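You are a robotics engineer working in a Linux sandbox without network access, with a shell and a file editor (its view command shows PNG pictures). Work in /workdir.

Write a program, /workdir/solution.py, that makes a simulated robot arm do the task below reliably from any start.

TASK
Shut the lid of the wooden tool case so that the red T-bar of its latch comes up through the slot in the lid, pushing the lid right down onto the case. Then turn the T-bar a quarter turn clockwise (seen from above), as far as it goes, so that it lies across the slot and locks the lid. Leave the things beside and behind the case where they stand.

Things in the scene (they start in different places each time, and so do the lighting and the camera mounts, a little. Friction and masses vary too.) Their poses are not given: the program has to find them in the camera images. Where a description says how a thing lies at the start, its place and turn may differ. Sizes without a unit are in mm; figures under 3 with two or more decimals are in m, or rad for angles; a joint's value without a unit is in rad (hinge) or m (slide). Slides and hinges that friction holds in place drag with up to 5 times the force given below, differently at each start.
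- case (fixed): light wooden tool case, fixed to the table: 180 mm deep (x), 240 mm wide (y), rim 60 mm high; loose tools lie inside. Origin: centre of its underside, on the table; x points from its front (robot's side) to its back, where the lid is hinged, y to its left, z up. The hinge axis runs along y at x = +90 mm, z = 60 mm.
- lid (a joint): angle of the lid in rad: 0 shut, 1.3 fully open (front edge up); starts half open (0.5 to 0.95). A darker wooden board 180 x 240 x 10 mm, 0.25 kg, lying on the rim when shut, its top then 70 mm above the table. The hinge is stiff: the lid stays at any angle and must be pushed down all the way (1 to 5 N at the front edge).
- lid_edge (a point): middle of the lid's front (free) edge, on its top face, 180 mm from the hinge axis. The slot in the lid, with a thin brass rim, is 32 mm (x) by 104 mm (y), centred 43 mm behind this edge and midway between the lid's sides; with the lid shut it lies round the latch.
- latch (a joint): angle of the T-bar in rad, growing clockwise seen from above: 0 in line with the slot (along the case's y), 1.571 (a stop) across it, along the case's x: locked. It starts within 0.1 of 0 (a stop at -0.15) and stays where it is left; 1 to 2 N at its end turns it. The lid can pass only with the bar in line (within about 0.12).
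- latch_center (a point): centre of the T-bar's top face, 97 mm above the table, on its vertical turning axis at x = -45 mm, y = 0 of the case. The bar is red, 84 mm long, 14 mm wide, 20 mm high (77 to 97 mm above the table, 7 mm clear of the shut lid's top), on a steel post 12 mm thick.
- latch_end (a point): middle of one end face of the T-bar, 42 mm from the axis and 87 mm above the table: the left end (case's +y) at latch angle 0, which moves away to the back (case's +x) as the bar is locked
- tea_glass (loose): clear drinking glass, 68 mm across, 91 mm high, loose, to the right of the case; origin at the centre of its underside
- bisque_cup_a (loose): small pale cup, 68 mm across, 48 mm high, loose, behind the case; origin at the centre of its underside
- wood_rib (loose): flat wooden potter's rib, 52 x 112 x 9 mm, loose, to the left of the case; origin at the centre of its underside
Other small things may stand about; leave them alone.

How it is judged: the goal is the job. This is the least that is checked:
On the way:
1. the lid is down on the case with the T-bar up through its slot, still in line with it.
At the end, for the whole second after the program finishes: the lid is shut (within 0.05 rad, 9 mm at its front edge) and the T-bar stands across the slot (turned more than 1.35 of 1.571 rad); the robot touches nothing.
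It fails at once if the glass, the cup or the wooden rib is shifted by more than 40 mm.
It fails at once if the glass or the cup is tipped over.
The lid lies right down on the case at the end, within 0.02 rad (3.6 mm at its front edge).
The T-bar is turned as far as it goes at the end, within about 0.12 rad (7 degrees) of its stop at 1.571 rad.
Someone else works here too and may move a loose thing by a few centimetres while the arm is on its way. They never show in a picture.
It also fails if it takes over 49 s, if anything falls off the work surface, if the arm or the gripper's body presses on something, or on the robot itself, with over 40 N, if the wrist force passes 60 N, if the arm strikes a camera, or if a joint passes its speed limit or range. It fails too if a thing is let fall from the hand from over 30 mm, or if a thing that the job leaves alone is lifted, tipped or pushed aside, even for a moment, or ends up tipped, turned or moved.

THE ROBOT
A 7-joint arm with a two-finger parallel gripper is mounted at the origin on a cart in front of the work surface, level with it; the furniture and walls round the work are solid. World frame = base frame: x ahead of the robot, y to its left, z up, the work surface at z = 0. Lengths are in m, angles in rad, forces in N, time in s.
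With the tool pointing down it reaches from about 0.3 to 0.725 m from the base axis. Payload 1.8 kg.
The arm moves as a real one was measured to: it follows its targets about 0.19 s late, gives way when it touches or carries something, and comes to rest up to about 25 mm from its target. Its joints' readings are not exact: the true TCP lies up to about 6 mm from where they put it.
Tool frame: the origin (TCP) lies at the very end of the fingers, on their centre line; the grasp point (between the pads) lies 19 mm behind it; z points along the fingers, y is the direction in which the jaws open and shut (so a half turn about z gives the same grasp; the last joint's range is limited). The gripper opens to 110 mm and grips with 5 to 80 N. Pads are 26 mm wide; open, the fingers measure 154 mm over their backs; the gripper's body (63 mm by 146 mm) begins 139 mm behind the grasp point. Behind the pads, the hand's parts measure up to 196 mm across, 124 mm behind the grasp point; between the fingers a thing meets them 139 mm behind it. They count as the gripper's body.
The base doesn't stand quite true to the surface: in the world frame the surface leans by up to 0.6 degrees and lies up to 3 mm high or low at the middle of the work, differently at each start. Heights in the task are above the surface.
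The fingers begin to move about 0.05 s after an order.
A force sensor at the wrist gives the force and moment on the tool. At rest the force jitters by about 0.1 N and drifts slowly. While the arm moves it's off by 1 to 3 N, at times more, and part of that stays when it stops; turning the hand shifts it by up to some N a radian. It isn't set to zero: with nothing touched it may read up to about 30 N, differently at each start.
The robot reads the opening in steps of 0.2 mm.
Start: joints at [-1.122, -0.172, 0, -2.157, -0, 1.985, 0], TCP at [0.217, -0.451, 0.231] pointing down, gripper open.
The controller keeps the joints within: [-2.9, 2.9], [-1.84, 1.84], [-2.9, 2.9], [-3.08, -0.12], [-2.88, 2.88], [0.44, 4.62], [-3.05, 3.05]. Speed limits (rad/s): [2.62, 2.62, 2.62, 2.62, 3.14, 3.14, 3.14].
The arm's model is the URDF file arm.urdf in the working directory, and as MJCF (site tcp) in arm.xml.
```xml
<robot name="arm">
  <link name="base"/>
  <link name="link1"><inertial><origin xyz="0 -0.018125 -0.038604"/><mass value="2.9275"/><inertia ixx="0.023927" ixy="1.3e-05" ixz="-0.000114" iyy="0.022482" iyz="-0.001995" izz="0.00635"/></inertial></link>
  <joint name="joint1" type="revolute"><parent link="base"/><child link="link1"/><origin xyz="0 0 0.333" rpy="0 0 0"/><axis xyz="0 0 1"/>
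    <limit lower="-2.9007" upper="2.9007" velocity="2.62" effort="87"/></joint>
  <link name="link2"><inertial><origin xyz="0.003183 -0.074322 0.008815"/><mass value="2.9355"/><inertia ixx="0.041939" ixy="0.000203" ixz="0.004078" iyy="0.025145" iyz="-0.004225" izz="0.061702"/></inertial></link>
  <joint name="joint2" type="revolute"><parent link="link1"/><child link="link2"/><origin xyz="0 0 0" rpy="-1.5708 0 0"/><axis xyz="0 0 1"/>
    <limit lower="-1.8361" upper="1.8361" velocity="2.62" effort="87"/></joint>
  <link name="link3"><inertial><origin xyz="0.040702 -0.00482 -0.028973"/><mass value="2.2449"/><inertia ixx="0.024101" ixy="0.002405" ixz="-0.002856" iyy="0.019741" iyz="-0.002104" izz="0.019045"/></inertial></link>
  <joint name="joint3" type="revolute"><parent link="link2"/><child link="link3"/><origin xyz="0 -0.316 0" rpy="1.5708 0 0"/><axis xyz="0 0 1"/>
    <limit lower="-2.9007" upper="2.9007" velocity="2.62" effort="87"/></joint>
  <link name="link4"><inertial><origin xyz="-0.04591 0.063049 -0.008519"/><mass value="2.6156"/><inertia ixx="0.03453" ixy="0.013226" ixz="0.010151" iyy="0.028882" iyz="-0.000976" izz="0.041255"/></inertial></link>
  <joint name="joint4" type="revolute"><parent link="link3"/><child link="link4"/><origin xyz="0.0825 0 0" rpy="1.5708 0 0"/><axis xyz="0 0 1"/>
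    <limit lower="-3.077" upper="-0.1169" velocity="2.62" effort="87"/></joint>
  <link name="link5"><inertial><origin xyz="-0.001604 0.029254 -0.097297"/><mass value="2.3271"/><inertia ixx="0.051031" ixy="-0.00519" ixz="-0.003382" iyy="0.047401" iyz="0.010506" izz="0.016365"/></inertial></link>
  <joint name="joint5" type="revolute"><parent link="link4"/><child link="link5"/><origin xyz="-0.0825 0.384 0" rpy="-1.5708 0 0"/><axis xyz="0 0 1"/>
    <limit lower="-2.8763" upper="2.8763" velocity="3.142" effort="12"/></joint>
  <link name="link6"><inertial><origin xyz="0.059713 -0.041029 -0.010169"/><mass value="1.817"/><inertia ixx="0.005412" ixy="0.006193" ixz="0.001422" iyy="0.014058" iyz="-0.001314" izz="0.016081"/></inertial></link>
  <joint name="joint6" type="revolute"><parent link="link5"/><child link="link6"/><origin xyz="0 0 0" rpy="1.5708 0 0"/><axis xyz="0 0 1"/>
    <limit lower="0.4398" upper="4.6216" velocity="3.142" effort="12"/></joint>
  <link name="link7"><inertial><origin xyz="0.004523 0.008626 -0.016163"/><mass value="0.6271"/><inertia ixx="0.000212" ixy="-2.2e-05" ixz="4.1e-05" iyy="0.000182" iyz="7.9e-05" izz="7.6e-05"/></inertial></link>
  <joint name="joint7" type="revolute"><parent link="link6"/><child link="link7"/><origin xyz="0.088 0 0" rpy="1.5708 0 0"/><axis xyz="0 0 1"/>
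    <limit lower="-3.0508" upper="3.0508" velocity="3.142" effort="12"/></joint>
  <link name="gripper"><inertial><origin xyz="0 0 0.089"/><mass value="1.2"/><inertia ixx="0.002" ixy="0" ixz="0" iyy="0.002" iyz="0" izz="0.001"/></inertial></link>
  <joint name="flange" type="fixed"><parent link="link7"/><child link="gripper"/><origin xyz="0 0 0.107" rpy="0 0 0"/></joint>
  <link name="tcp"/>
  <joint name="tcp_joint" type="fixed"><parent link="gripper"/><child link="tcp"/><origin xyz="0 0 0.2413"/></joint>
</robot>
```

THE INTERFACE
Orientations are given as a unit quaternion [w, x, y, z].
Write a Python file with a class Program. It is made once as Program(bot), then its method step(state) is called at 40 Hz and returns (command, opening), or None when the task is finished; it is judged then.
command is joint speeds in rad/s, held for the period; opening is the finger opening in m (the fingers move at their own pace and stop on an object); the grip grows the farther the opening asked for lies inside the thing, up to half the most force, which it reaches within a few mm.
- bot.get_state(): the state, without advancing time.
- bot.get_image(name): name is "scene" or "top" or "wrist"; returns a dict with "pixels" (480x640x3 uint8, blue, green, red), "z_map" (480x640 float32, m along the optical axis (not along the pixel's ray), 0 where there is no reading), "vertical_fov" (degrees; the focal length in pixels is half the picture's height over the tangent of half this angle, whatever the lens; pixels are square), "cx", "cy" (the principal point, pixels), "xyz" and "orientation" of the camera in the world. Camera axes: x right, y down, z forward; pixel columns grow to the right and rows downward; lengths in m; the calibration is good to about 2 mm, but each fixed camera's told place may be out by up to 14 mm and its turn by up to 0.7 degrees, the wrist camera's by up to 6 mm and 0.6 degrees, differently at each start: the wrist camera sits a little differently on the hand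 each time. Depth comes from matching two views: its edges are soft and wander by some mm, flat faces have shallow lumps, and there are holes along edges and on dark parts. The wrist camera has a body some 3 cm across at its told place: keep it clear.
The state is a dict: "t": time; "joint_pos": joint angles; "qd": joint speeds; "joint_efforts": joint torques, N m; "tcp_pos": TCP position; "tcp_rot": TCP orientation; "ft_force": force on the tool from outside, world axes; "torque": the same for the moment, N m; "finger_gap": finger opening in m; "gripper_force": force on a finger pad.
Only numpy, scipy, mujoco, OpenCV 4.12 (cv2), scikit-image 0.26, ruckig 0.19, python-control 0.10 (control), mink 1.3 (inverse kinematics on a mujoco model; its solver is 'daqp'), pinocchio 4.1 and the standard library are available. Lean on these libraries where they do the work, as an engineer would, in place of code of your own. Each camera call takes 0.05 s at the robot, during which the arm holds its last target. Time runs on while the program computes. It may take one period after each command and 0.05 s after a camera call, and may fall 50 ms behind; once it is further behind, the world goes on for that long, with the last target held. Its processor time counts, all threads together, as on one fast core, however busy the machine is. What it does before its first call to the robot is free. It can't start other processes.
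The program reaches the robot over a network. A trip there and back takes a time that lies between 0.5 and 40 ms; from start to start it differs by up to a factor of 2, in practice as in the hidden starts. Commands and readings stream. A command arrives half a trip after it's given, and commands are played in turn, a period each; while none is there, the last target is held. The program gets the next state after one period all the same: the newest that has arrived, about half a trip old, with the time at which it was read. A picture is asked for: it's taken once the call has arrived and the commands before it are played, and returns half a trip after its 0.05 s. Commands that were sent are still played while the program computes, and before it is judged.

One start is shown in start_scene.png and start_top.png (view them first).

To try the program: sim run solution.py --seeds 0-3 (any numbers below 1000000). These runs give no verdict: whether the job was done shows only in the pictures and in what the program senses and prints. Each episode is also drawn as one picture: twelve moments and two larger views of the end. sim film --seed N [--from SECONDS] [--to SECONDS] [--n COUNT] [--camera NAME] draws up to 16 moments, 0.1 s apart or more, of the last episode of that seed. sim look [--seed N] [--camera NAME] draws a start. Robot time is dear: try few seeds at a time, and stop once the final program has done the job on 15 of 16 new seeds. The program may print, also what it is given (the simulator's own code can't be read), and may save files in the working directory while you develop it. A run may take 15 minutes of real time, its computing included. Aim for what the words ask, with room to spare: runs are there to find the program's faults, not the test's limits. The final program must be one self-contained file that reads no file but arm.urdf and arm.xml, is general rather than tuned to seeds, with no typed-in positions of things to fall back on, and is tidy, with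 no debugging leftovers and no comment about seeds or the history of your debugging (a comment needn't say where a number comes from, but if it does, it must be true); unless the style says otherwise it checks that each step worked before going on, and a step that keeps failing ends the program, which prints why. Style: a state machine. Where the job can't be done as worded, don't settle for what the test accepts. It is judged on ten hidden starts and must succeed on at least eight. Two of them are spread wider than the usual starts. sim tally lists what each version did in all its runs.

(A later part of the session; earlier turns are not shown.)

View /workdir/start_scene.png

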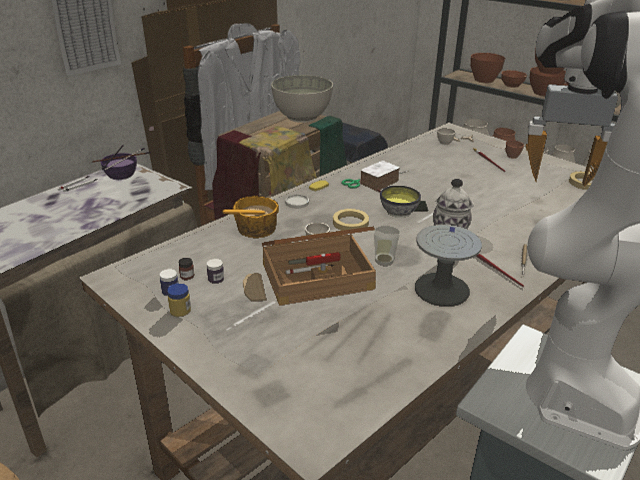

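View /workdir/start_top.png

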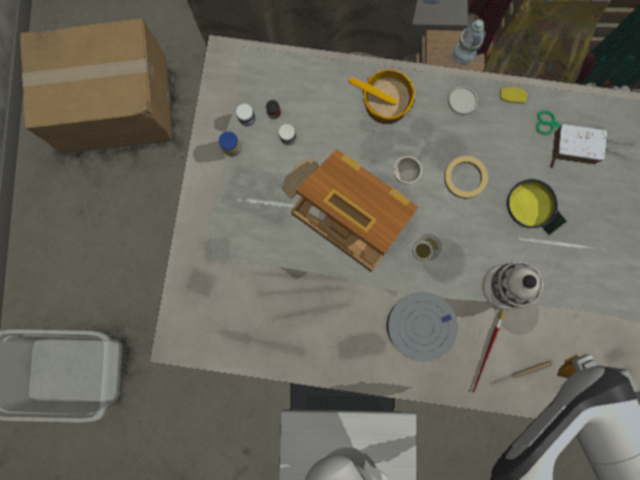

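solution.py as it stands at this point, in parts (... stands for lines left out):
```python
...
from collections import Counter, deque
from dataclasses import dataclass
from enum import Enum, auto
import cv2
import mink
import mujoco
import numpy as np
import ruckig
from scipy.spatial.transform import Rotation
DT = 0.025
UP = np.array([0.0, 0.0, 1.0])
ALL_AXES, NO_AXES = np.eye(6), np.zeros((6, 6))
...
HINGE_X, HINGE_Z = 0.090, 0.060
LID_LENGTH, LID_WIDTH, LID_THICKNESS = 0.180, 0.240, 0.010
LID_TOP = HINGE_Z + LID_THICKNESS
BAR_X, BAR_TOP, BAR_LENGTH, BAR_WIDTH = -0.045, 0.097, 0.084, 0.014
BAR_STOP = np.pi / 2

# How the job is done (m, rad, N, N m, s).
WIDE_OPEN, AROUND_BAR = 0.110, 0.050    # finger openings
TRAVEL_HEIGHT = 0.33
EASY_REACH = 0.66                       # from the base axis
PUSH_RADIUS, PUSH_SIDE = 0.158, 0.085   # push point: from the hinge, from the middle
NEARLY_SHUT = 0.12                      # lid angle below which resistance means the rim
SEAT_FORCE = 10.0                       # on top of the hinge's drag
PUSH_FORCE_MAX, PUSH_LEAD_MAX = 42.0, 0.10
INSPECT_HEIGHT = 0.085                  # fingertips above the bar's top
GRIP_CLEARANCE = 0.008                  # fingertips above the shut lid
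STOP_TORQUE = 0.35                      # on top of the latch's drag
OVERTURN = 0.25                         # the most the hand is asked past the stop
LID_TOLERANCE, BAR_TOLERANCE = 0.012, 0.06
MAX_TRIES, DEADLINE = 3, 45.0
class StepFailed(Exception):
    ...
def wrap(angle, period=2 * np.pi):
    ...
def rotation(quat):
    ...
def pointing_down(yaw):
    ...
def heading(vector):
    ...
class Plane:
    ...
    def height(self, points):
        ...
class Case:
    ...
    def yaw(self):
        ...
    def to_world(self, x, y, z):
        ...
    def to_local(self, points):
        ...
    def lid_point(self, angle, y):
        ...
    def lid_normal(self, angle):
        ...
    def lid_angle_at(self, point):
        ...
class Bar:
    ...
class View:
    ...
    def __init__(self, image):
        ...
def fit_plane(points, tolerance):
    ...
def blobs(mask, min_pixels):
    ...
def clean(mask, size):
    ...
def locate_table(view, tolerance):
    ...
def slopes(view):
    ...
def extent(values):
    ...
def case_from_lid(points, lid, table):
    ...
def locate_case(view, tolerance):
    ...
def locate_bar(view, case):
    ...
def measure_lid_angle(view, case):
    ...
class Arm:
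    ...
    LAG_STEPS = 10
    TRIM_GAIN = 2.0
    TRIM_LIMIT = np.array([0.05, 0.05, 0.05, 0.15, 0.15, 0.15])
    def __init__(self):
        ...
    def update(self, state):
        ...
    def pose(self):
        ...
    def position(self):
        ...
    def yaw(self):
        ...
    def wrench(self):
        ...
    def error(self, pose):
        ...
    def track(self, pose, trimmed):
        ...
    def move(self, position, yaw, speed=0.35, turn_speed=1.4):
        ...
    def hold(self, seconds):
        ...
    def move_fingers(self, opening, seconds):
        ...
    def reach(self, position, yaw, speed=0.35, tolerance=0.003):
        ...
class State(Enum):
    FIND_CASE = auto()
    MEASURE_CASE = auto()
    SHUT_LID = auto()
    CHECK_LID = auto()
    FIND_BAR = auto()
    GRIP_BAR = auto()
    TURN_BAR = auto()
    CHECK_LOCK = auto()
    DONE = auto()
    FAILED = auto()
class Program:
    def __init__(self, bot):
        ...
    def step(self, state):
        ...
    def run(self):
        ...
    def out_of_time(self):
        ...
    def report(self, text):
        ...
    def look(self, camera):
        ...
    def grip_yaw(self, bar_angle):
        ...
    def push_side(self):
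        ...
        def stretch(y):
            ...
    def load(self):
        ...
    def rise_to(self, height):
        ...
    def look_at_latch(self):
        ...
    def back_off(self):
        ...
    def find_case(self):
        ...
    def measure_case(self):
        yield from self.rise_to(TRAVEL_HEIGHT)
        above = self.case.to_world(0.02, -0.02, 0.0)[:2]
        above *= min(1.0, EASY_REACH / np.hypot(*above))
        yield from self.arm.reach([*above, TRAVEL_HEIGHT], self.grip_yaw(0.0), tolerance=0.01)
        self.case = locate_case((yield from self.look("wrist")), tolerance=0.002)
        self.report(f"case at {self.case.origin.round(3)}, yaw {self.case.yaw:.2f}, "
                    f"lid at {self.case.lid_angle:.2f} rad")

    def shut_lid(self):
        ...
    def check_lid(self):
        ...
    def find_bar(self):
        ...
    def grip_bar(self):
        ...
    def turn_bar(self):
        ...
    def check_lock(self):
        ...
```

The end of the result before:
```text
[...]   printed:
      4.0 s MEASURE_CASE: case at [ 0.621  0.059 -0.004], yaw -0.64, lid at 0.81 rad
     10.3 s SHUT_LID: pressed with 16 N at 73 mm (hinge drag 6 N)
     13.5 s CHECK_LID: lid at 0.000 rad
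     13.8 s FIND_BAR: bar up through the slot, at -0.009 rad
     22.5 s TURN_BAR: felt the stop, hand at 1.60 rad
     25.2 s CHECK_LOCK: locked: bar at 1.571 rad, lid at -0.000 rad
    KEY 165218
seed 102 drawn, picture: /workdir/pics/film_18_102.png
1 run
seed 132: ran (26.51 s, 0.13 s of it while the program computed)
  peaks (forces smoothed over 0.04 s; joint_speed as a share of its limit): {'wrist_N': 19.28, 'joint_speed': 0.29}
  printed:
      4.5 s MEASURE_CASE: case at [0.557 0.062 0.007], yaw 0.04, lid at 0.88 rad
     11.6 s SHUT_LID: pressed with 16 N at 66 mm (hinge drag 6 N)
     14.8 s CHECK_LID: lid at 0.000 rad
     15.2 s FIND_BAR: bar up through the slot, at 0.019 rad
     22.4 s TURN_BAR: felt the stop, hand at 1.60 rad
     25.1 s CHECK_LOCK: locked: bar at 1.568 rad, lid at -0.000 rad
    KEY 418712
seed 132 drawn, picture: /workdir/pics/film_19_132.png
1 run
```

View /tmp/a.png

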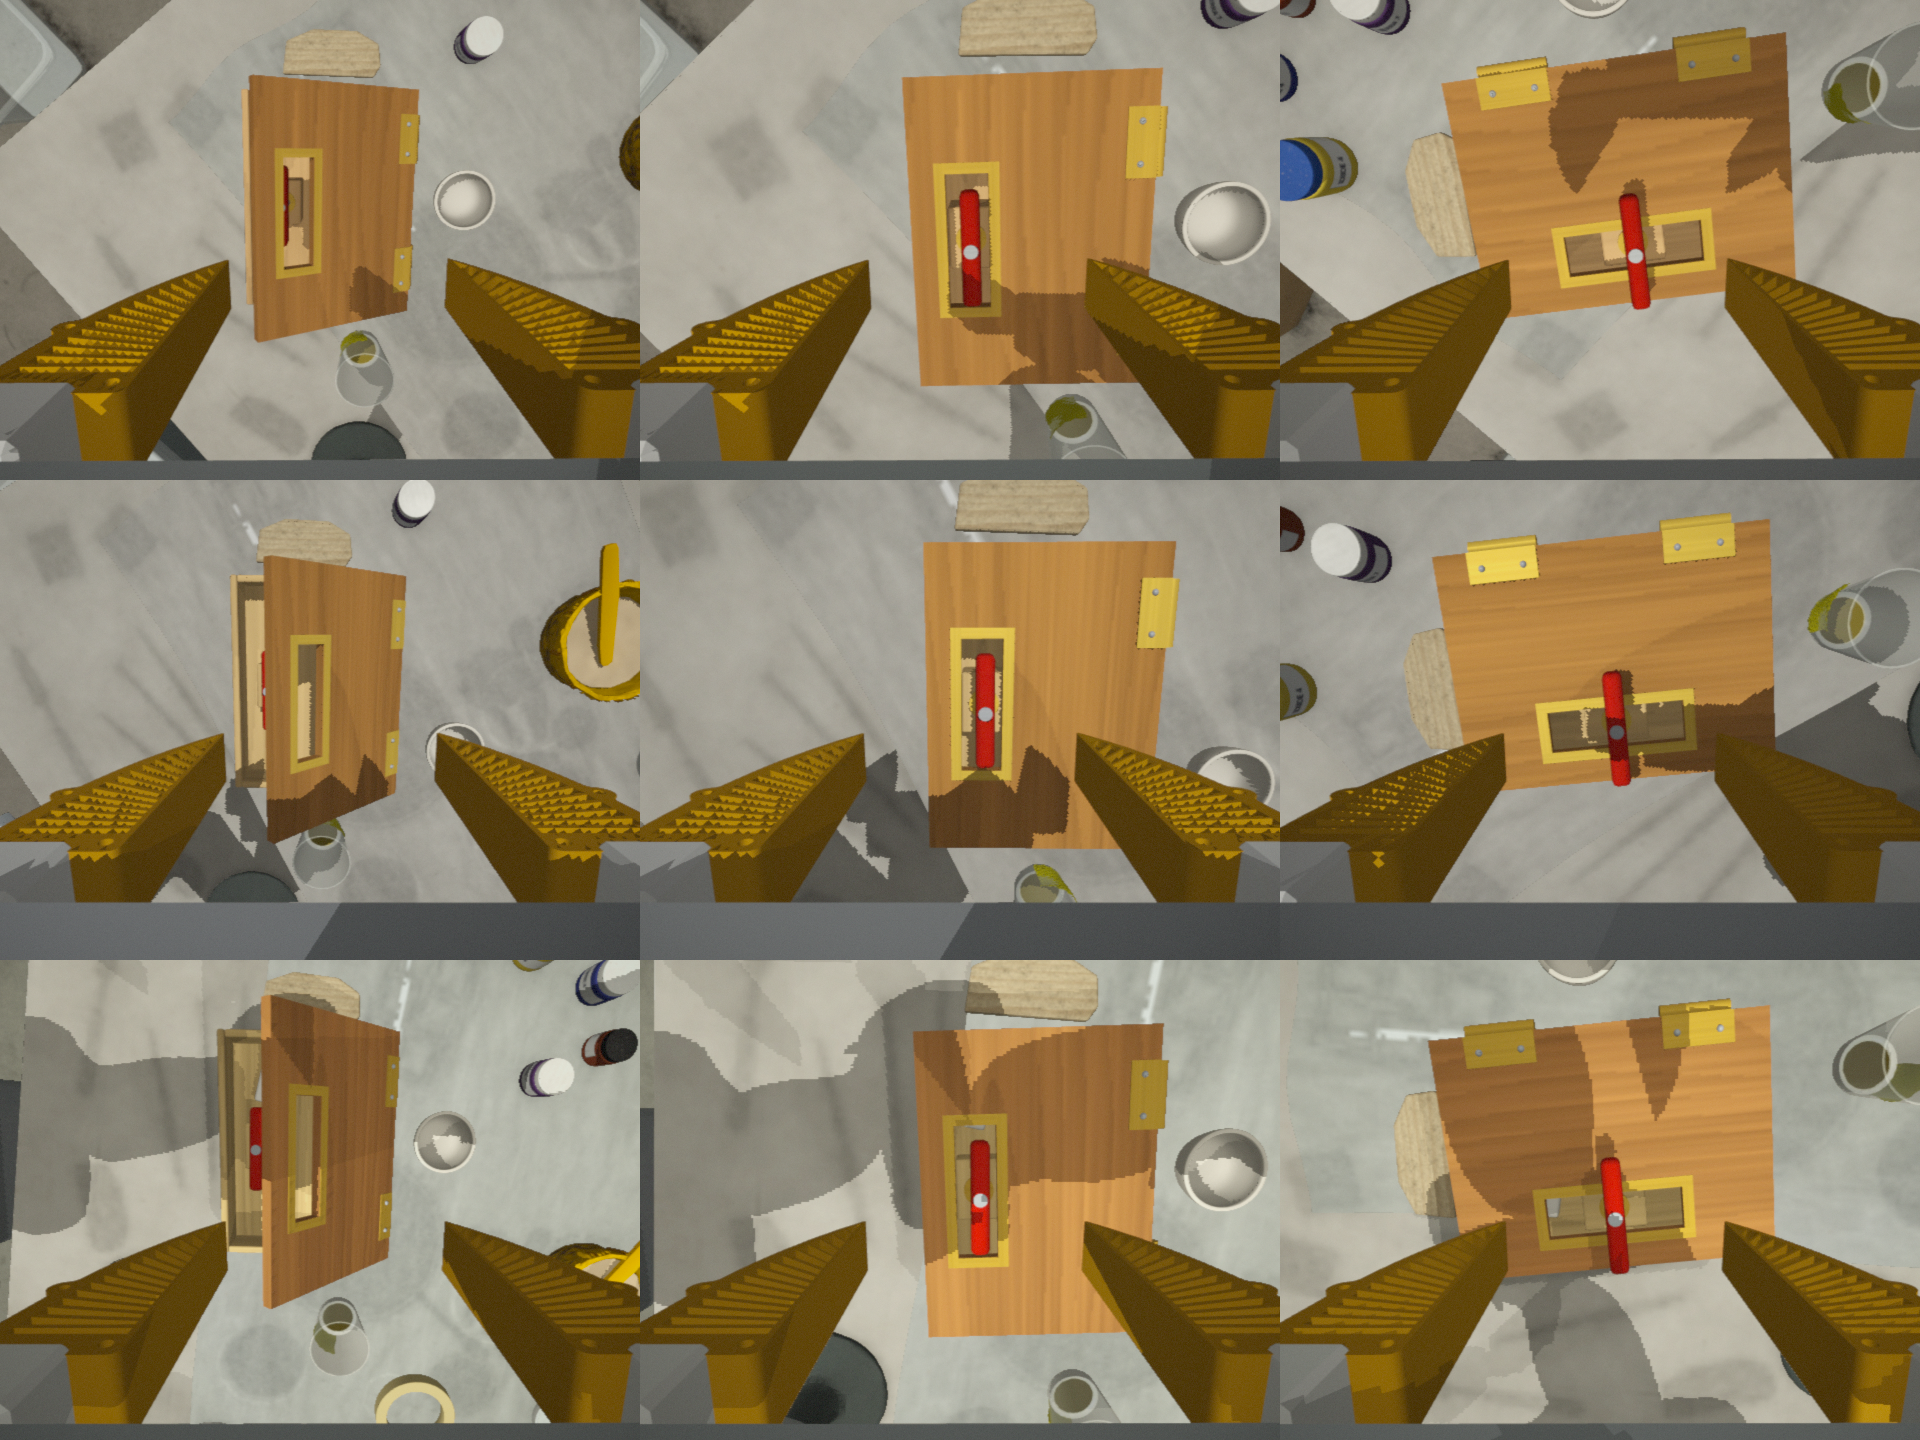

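```bash
cd /workdir; sed -i 's/to_world(0.02, -0.02, 0.0)\[:2\]/to_world(*VIEWPOINT, 0.0)[:2]/; s/^TRAVEL_HEIGHT = 0.33/TRAVEL_HEIGHT = 0.33\nVIEWPOINT = 0.02, -0.01                 # over the case, with the open lid in sight/' solution.py; sed -n 1,45p solution.py; python3 -m pyflakes solution.py; awk 'length>100' solution.py; sim run solution.py --seeds 5000-5007
```

```text
"""Shut the lid of the tool case and lock it with the T-bar.

A state machine (see State and Program.states). The top camera finds the case,
the wrist camera measures it closely, the shut fingers push the lid down along
its arc, and the hand then grips the T-bar and turns it against its stop. Each
step is checked by touch or sight; a step that keeps failing ends the program.
"""
from collections import Counter, deque
from dataclasses import dataclass
from enum import Enum, auto

import cv2
import mink
import mujoco
import numpy as np
import ruckig
from scipy.spatial.transform import Rotation

DT = 0.025
UP = np.array([0.0, 0.0, 1.0])
ALL_AXES, NO_AXES = np.eye(6), np.zeros((6, 6))

# The case, in its own frame (m, rad).
HINGE_X, HINGE_Z = 0.090, 0.060
LID_LENGTH, LID_WIDTH, LID_THICKNESS = 0.180, 0.240, 0.010
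LID_TOP = HINGE_Z + LID_THICKNESS
BAR_X, BAR_TOP, BAR_LENGTH, BAR_WIDTH = -0.045, 0.097, 0.084, 0.014
BAR_STOP = np.pi / 2

# How the job is done (m, rad, N, N m, s).
WIDE_OPEN, AROUND_BAR = 0.110, 0.050    # finger openings
TRAVEL_HEIGHT = 0.33
VIEWPOINT = 0.02, -0.01                 # over the case, with the open lid in sight
EASY_REACH = 0.66                       # from the base axis
PUSH_RADIUS, PUSH_SIDE = 0.158, 0.085   # push point: from the hinge, from the middle
NEARLY_SHUT = 0.12                      # lid angle below which resistance means the rim
SEAT_FORCE = 10.0                       # on top of the hinge's drag
PUSH_FORCE_MAX, PUSH_LEAD_MAX = 42.0, 0.10
INSPECT_HEIGHT = 0.085                  # fingertips above the bar's top
GRIP_CLEARANCE = 0.008                  # fingertips above the shut lid
STOP_TORQUE = 0.35                      # on top of the latch's drag
OVERTURN = 0.25                         # the most the hand is asked past the stop
LID_TOLERANCE, BAR_TOLERANCE = 0.012, 0.06
MAX_TRIES, DEADLINE = 3, 45.0

seed 5000: ran (25.38 s, 0.06 s of it while the program computed)
  peaks (forces smoothed over 0.04 s; joint_speed as a share of its limit): {'wrist_N': 17.22, 'joint_speed': 0.35}
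  printed:
      4.2 s MEASURE_CASE: case at [ 0.594  0.127 -0.003], yaw -0.50, lid at 0.58 rad
     10.5 s SHUT_LID: pressed with 15 N at 73 mm (hinge drag 5 N)
     13.7 s CHECK_LID: lid at 0.001 rad
     14.0 s FIND_BAR: bar up through the slot, at -0.004 rad
     21.4 s TURN_BAR: felt the stop, hand at 1.60 rad
     24.0 s CHECK_LOCK: locked: bar at 1.572 rad, lid at 0.001 rad
seed 5001: ran (26.38 s, 0.05 s of it while the program computed)
  peaks (forces smoothed over 0.04 s; joint_speed as a share of its limit): {'wrist_N': 19.46, 'joint_speed': 0.29}
  printed:
      4.8 s MEASURE_CASE: case at [0.525 0.181 0.001], yaw 0.44, lid at 0.85 rad
     11.6 s SHUT_LID: pressed with 16 N at 70 mm (hinge drag 6 N)
     14.8 s CHECK_LID: lid at 0.001 rad
     15.1 s FIND_BAR: bar up through the slot, at 0.012 rad
     22.3 s TURN_BAR: felt the stop, hand at 1.59 rad
     25.0 s CHECK_LOCK: locked: bar at 1.567 rad, lid at -0.000 rad
seed 5002: ran (25.42 s, 0.08 s of it while the program computed)
  peaks (forces smoothed over 0.04 s; joint_speed as a share of its limit): {'wrist_N': 18.91, 'joint_speed': 0.41}
  printed:
      4.2 s MEASURE_CASE: case at [ 0.633  0.112 -0.   ], yaw -0.51, lid at 0.63 rad
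     10.5 s SHUT_LID: pressed with 17 N at 72 mm (hinge drag 6 N)
     13.7 s CHECK_LID: lid at 0.001 rad
     14.0 s FIND_BAR: bar up through the slot, at -0.042 rad
     21.3 s TURN_BAR: felt the stop, hand at 1.59 rad
     24.0 s CHECK_LOCK: locked: bar at 1.569 rad, lid at -0.001 rad
seed 5003: ran (25.82 s, 0.12 s of it while the program computed)
  peaks (forces smoothed over 0.04 s; joint_speed as a share of its limit): {'wrist_N': 19.08, 'joint_speed': 0.3}
  printed:
      4.4 s MEASURE_CASE: case at [0.517 0.095 0.002], yaw -0.13, lid at 0.69 rad
     10.9 s SHUT_LID: pressed with 16 N at 68 mm (hinge drag 6 N)
     14.1 s CHECK_LID: lid at 0.000 rad
     14.4 s FIND_BAR: bar up through the slot, at 0.021 rad
     21.8 s TURN_BAR: felt the stop, hand at 1.61 rad
     24.4 s CHECK_LOCK: locked: bar at 1.570 rad, lid at 0.000 rad
seed 5004: ran (25.69 s, 0.05 s of it while the program computed)
  peaks (forces smoothed over 0.04 s; joint_speed as a share of its limit): {'wrist_N': 19.61, 'joint_speed': 0.29}
  printed:
      4.6 s MEASURE_CASE: case at [0.507 0.055 0.003], yaw 0.34, lid at 0.53 rad
     10.6 s SHUT_LID: pressed with 16 N at 65 mm (hinge drag 6 N)
     13.8 s CHECK_LID: lid at 0.001 rad
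     14.1 s FIND_BAR: bar up through the slot, at -0.025 rad
     21.6 s TURN_BAR: felt the stop, hand at 1.61 rad
     24.3 s CHECK_LOCK: locked: bar at 1.568 rad, lid at -0.001 rad
seed 5005: ran (27.15 s)
  peaks (forces smoothed over 0.04 s; joint_speed as a share of its limit): {'wrist_N': 19.5, 'joint_speed': 0.29}
  printed:
      4.6 s MEASURE_CASE: case at [0.545 0.064 0.004], yaw 0.31, lid at 0.91 rad
     11.7 s SHUT_LID: pressed with 16 N at 67 mm (hinge drag 6 N)
     14.9 s CHECK_LID: lid at 0.001 rad
     15.2 s FIND_BAR: bar up through the slot, at 0.006 rad
     23.1 s TURN_BAR: felt the stop, hand at 1.62 rad
     25.8 s CHECK_LOCK: locked: bar at 1.567 rad, lid at 0.001 rad
seed 5006: ran (25.87 s, 0.07 s of it while the program computed)
  peaks (forces smoothed over 0.04 s; joint_speed as a share of its limit): {'wrist_N': 18.73, 'joint_speed': 0.35}
  printed:
      4.3 s MEASURE_CASE: case at [0.547 0.154 0.001], yaw -0.23, lid at 0.71 rad
     10.9 s SHUT_LID: pressed with 16 N at 68 mm (hinge drag 6 N)
     14.2 s CHECK_LID: lid at 0.001 rad
     14.5 s FIND_BAR: bar up through the slot, at 0.029 rad
     21.8 s TURN_BAR: felt the stop, hand at 1.59 rad
     24.5 s CHECK_LOCK: locked: bar at 1.572 rad, lid at -0.000 rad
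seed 5007: ran (25.55 s, 0.07 s of it while the program computed)
  peaks (forces smoothed over 0.04 s; joint_speed as a share of its limit): {'wrist_N': 18.59, 'joint_speed': 0.3}
  printed:
      4.7 s MEASURE_CASE: case at [0.549 0.04  0.001], yaw 0.34, lid at 0.52 rad
     10.6 s SHUT_LID: pressed with 16 N at 69 mm (hinge drag 5 N)
     13.8 s CHECK_LID: lid at 0.001 rad
     14.1 s FIND_BAR: bar up through the slot, at -0.079 rad
     21.6 s TURN_BAR: felt the stop, hand at 1.60 rad
     24.2 s CHECK_LOCK: locked: bar at 1.567 rad, lid at 0.001 rad
seed 5000 drawn, picture: /workdir/pics/film_27_5000.png
seed 5001 drawn, picture: /workdir/pics/film_27_5001.png
seed 5002 drawn, picture: /workdir/pics/film_27_5002.png
seed 5003 drawn, picture: /workdir/pics/film_27_5003.png
seed 5004 drawn, picture: /workdir/pics/film_27_5004.png
seed 5005 drawn, picture: /workdir/pics/film_27_5005.png
seed 5006 drawn, picture: /workdir/pics/film_27_5006.png
seed 5007 drawn, picture: /workdir/pics/film_27_5007.png
8 run
```

```bash
cd /workdir; sim run solution.py --seeds 5008-5015 | grep -v -e printed -e drawn; sim tally
for s in $(seq 5000 5015); do echo $s $(sim look --seed $s --camera top|cut -d' ' -f2); done > /tmp/l.txt
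python3 -c "
import cv2,numpy as np,glob
T=[];W=[]
for l in open('/tmp/l.txt'):
    s,p=l.split();f=cv2.imread(glob.glob(f'pics/film_*_{s}.png')[0])
    a=cv2.resize(cv2.imread(p),(600,450));b=f[675:,600:]
    i=np.hstack([cv2.resize(x[50:350,150:520],(250,203),interpolation=cv2.INTER_AREA) for x in(a,b)]);cv2.putText(i,s,(2,15),0,.5,(0,255,255));T.append(i)
    W.append(cv2.resize(f[675:,:600],(440,330)))
g=lambda T:np.vstack([np.hstack(T[i:i+4]) for i in range(0,16,4)])
cv2.imwrite('/tmp/t.png',g(T));cv2.imwrite('/tmp/w.png',g(W))"
```

View /tmp/w.png

View /tmp/t.png

```text
seed 5008: ran (25.37 s, 0.16 s of it while the program computed)
  peaks (forces smoothed over 0.04 s; joint_speed as a share of its limit): {'wrist_N': 16.1, 'joint_speed': 0.3}
      4.5 s MEASURE_CASE: case at [ 0.57   0.133 -0.001], yaw 0.02, lid at 0.50 rad
     10.5 s SHUT_LID: pressed with 13 N at 70 mm (hinge drag 3 N)
     13.7 s CHECK_LID: lid at 0.002 rad
     14.0 s FIND_BAR: bar up through the slot, at -0.026 rad
     21.3 s TURN_BAR: felt the stop, hand at 1.58 rad
     24.0 s CHECK_LOCK: locked: bar at 1.571 rad, lid at 0.000 rad
seed 5009: ran (25.57 s, 0.1 s of it while the program computed)
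  peaks (forces smoothed over 0.04 s; joint_speed as a share of its limit): {'wrist_N': 15.67, 'joint_speed': 0.32}
      4.4 s MEASURE_CASE: case at [0.493 0.158 0.   ], yaw -0.09, lid at 0.68 rad
     10.6 s SHUT_LID: pressed with 12 N at 69 mm (hinge drag 2 N)
     13.8 s CHECK_LID: lid at 0.001 rad
     14.1 s FIND_BAR: bar up through the slot, at -0.062 rad
     21.5 s TURN_BAR: felt the stop, hand at 1.59 rad
     24.2 s CHECK_LOCK: locked: bar at 1.570 rad, lid at 0.001 rad
seed 5010: ran (25.92 s, 0.08 s of it while the program computed)
  peaks (forces smoothed over 0.04 s; joint_speed as a share of its limit): {'wrist_N': 19.8, 'joint_speed': 0.32}
      4.0 s MEASURE_CASE: case at [ 0.625 -0.029  0.008], yaw -0.71, lid at 0.90 rad
     11.0 s SHUT_LID: pressed with 16 N at 65 mm (hinge drag 6 N)
     14.2 s CHECK_LID: lid at 0.000 rad
     14.6 s FIND_BAR: bar up through the slot, at 0.001 rad
     21.9 s TURN_BAR: felt the stop, hand at 1.59 rad
     24.5 s CHECK_LOCK: locked: bar at 1.570 rad, lid at -0.001 rad
seed 5011: ran (26.68 s, 0.09 s of it while the program computed)
  peaks (forces smoothed over 0.04 s; joint_speed as a share of its limit): {'wrist_N': 19.27, 'joint_speed': 0.29}
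      4.4 s MEASURE_CASE: case at [ 0.603  0.039 -0.001], yaw -0.05, lid at 0.95 rad
     11.7 s SHUT_LID: pressed with 16 N at 70 mm (hinge drag 6 N)
     14.9 s CHECK_LID: lid at 0.001 rad
     15.2 s FIND_BAR: bar up through the slot, at -0.047 rad
     22.6 s TURN_BAR: felt the stop, hand at 1.60 rad
     25.3 s CHECK_LOCK: locked: bar at 1.570 rad, lid at 0.001 rad
seed 5012: ran (26.14 s)
  peaks (forces smoothed over 0.04 s; joint_speed as a share of its limit): {'wrist_N': 17.15, 'joint_speed': 0.38}
      4.4 s MEASURE_CASE: case at [ 0.616  0.18  -0.004], yaw -0.05, lid at 0.70 rad
     11.1 s SHUT_LID: pressed with 14 N at 74 mm (hinge drag 4 N)
     14.4 s CHECK_LID: lid at 0.001 rad
     14.7 s FIND_BAR: bar up through the slot, at -0.010 rad
     22.1 s TURN_BAR: felt the stop, hand at 1.59 rad
     24.8 s CHECK_LOCK: locked: bar at 1.568 rad, lid at 0.000 rad
seed 5013: ran (27.47 s)
  peaks (forces smoothed over 0.04 s; joint_speed as a share of its limit): {'wrist_N': 19.35, 'joint_speed': 0.29}
      4.5 s MEASURE_CASE: case at [0.502 0.117 0.007], yaw 0.20, lid at 0.68 rad
     11.0 s SHUT_LID: pressed with 16 N at 67 mm (hinge drag 5 N)
     14.2 s CHECK_LID: lid at 0.001 rad
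     14.6 s FIND_BAR: bar up through the slot, at -0.061 rad
     23.4 s TURN_BAR: felt the stop, hand at 1.60 rad
     26.1 s CHECK_LOCK: locked: bar at 1.571 rad, lid at 0.000 rad
seed 5014: ran (25.82 s, 0.08 s of it while the program computed)
  peaks (forces smoothed over 0.04 s; joint_speed as a share of its limit): {'wrist_N': 19.35, 'joint_speed': 0.32}
      4.1 s MEASURE_CASE: case at [0.558 0.067 0.004], yaw -0.54, lid at 0.82 rad
     10.9 s SHUT_LID: pressed with 16 N at 65 mm (hinge drag 6 N)
     14.2 s CHECK_LID: lid at -0.000 rad
     14.5 s FIND_BAR: bar up through the slot, at 0.061 rad
     21.8 s TURN_BAR: felt the stop, hand at 1.60 rad
     24.4 s CHECK_LOCK: locked: bar at 1.572 rad, lid at 0.000 rad
seed 5015: ran (25.84 s)
  peaks (forces smoothed over 0.04 s; joint_speed as a share of its limit): {'wrist_N': 17.74, 'joint_speed': 0.3}
      4.2 s MEASURE_CASE: case at [0.603 0.07  0.006], yaw -0.28, lid at 0.67 rad
     10.8 s SHUT_LID: pressed with 15 N at 64 mm (hinge drag 5 N)
     14.0 s CHECK_LID: lid at 0.001 rad
     14.4 s FIND_BAR: bar up through the slot, at 0.039 rad
     21.8 s TURN_BAR: felt the stop, hand at 1.60 rad
     24.4 s CHECK_LOCK: locked: bar at 1.572 rad, lid at 0.001 rad
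8 run
version 1, dev/probe.py: 8 runs, on seeds 0-7; peak wrist force 0 N, highest fall 0 mm, largest shift of a thing to be left alone 0 mm
version 2, dev/logged.py: 2 runs, on seeds 0-1; peak wrist force 18 N, highest fall 0 mm, largest shift of a thing to be left alone 0 mm
version 3, dev/logged.py: 5 runs, on seeds 2-6; peak wrist force 20 N, highest fall 0 mm, largest shift of a thing to be left alone 0 mm
version 4, dev/logged.py: 1 runs, on seeds 112; peak wrist force 28 N, highest fall 0 mm, largest shift of a thing to be left alone 0 mm
version 5, dev/logged.py: 1 runs, on seeds 142; peak wrist force 19 N, highest fall 0 mm, largest shift of a thing to be left alone 0 mm
version 6, dev/logged.py: 2 runs, on seeds 102,132; peak wrist force 19 N, highest fall 0 mm, largest shift of a thing to be left alone 0 mm
version 7, solution.py as it stands: 16 runs, on seeds 5000-5015; peak wrist force 20 N, highest fall 0 mm, largest shift of a thing to be left alone 0 mm
```

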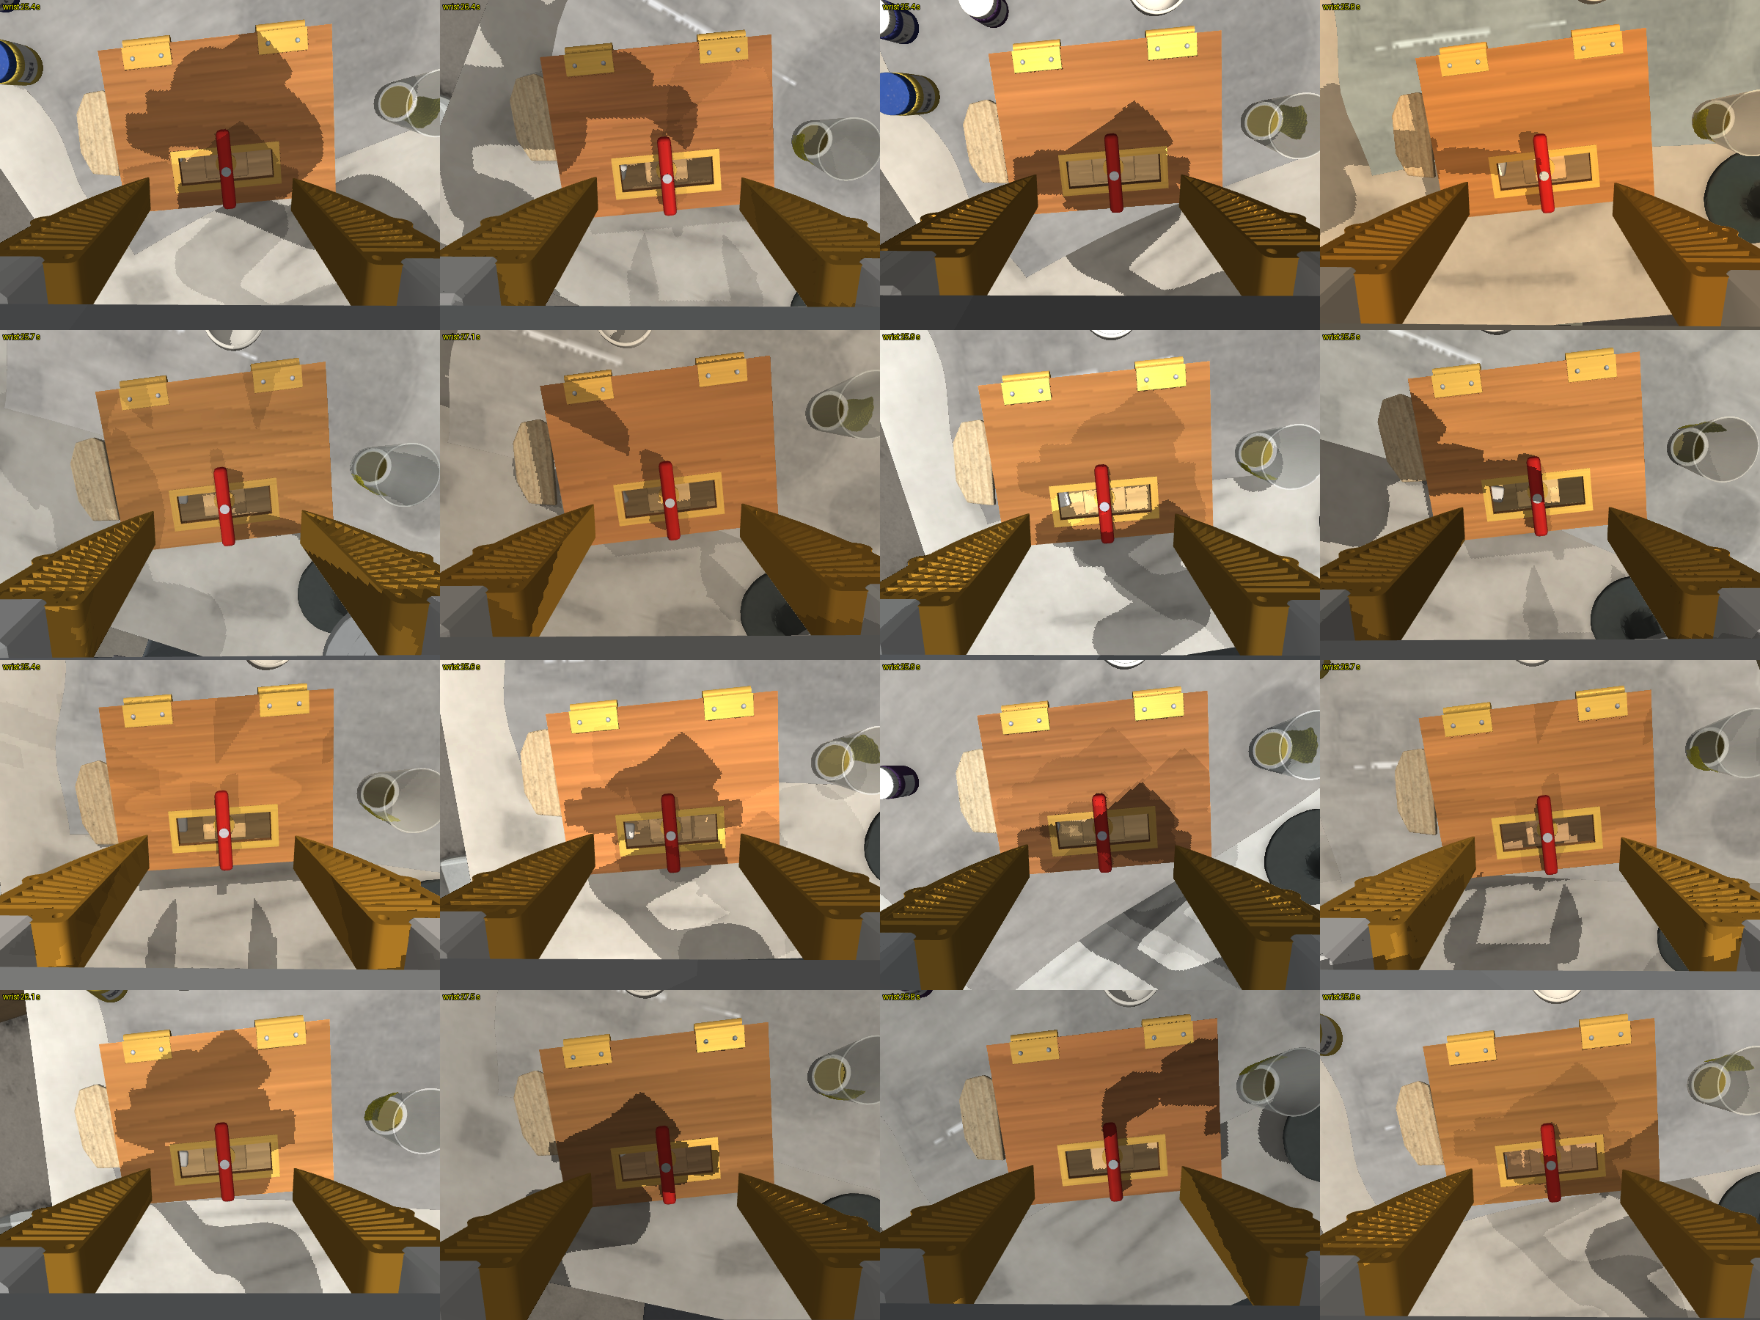

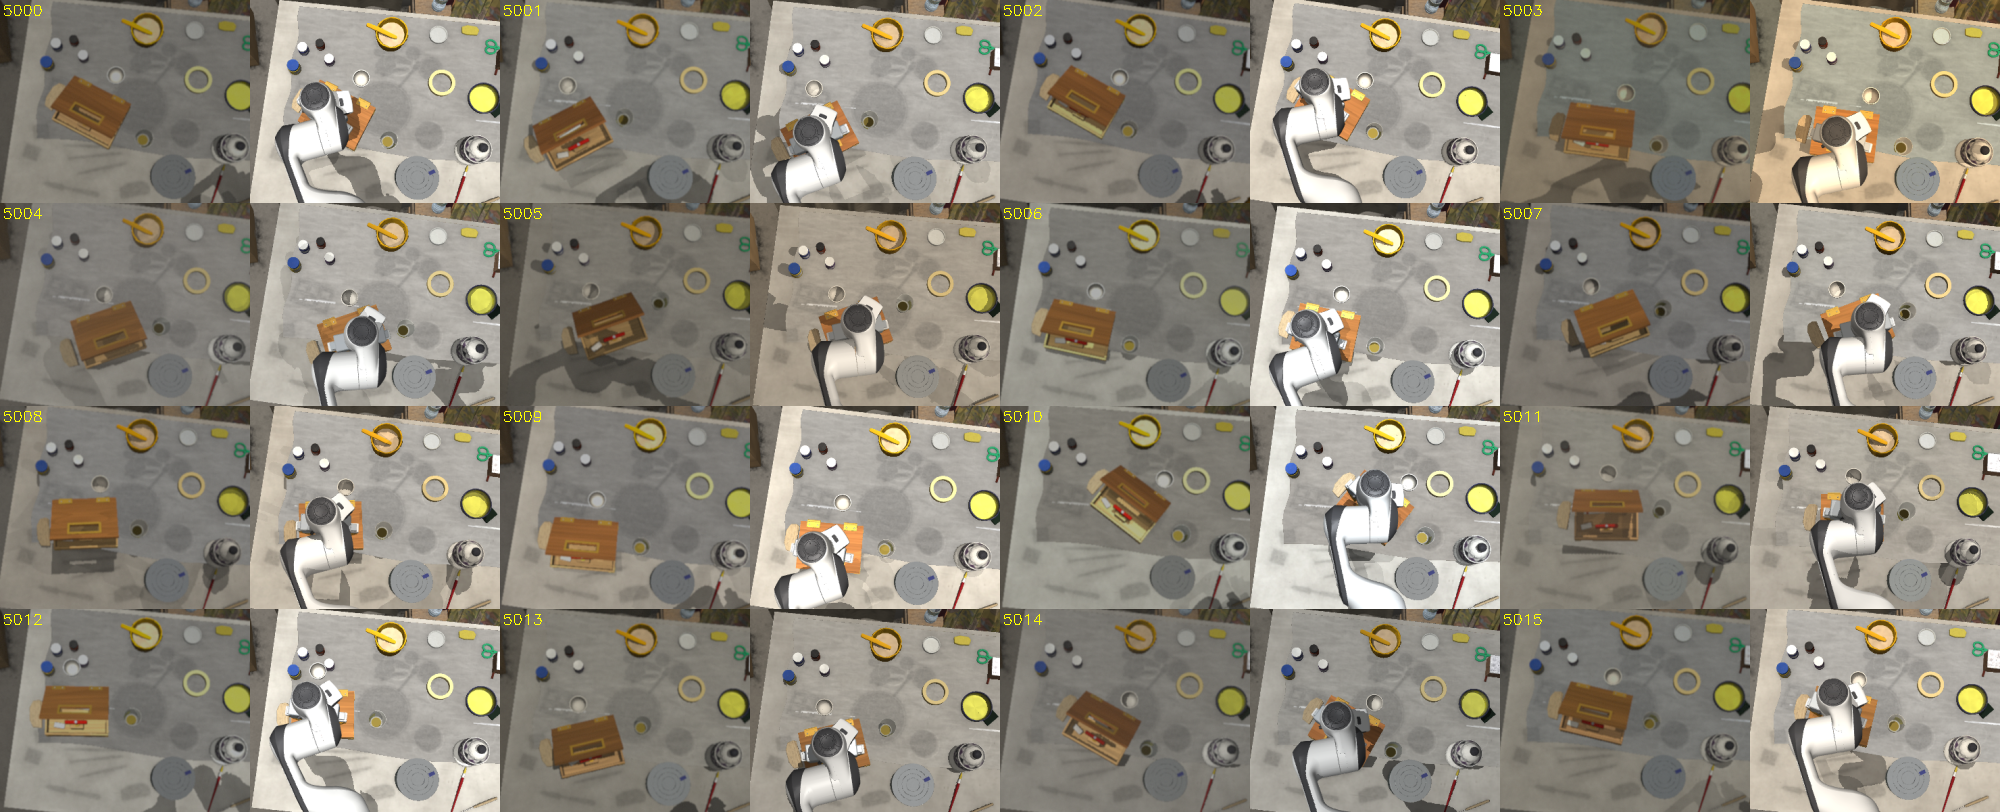

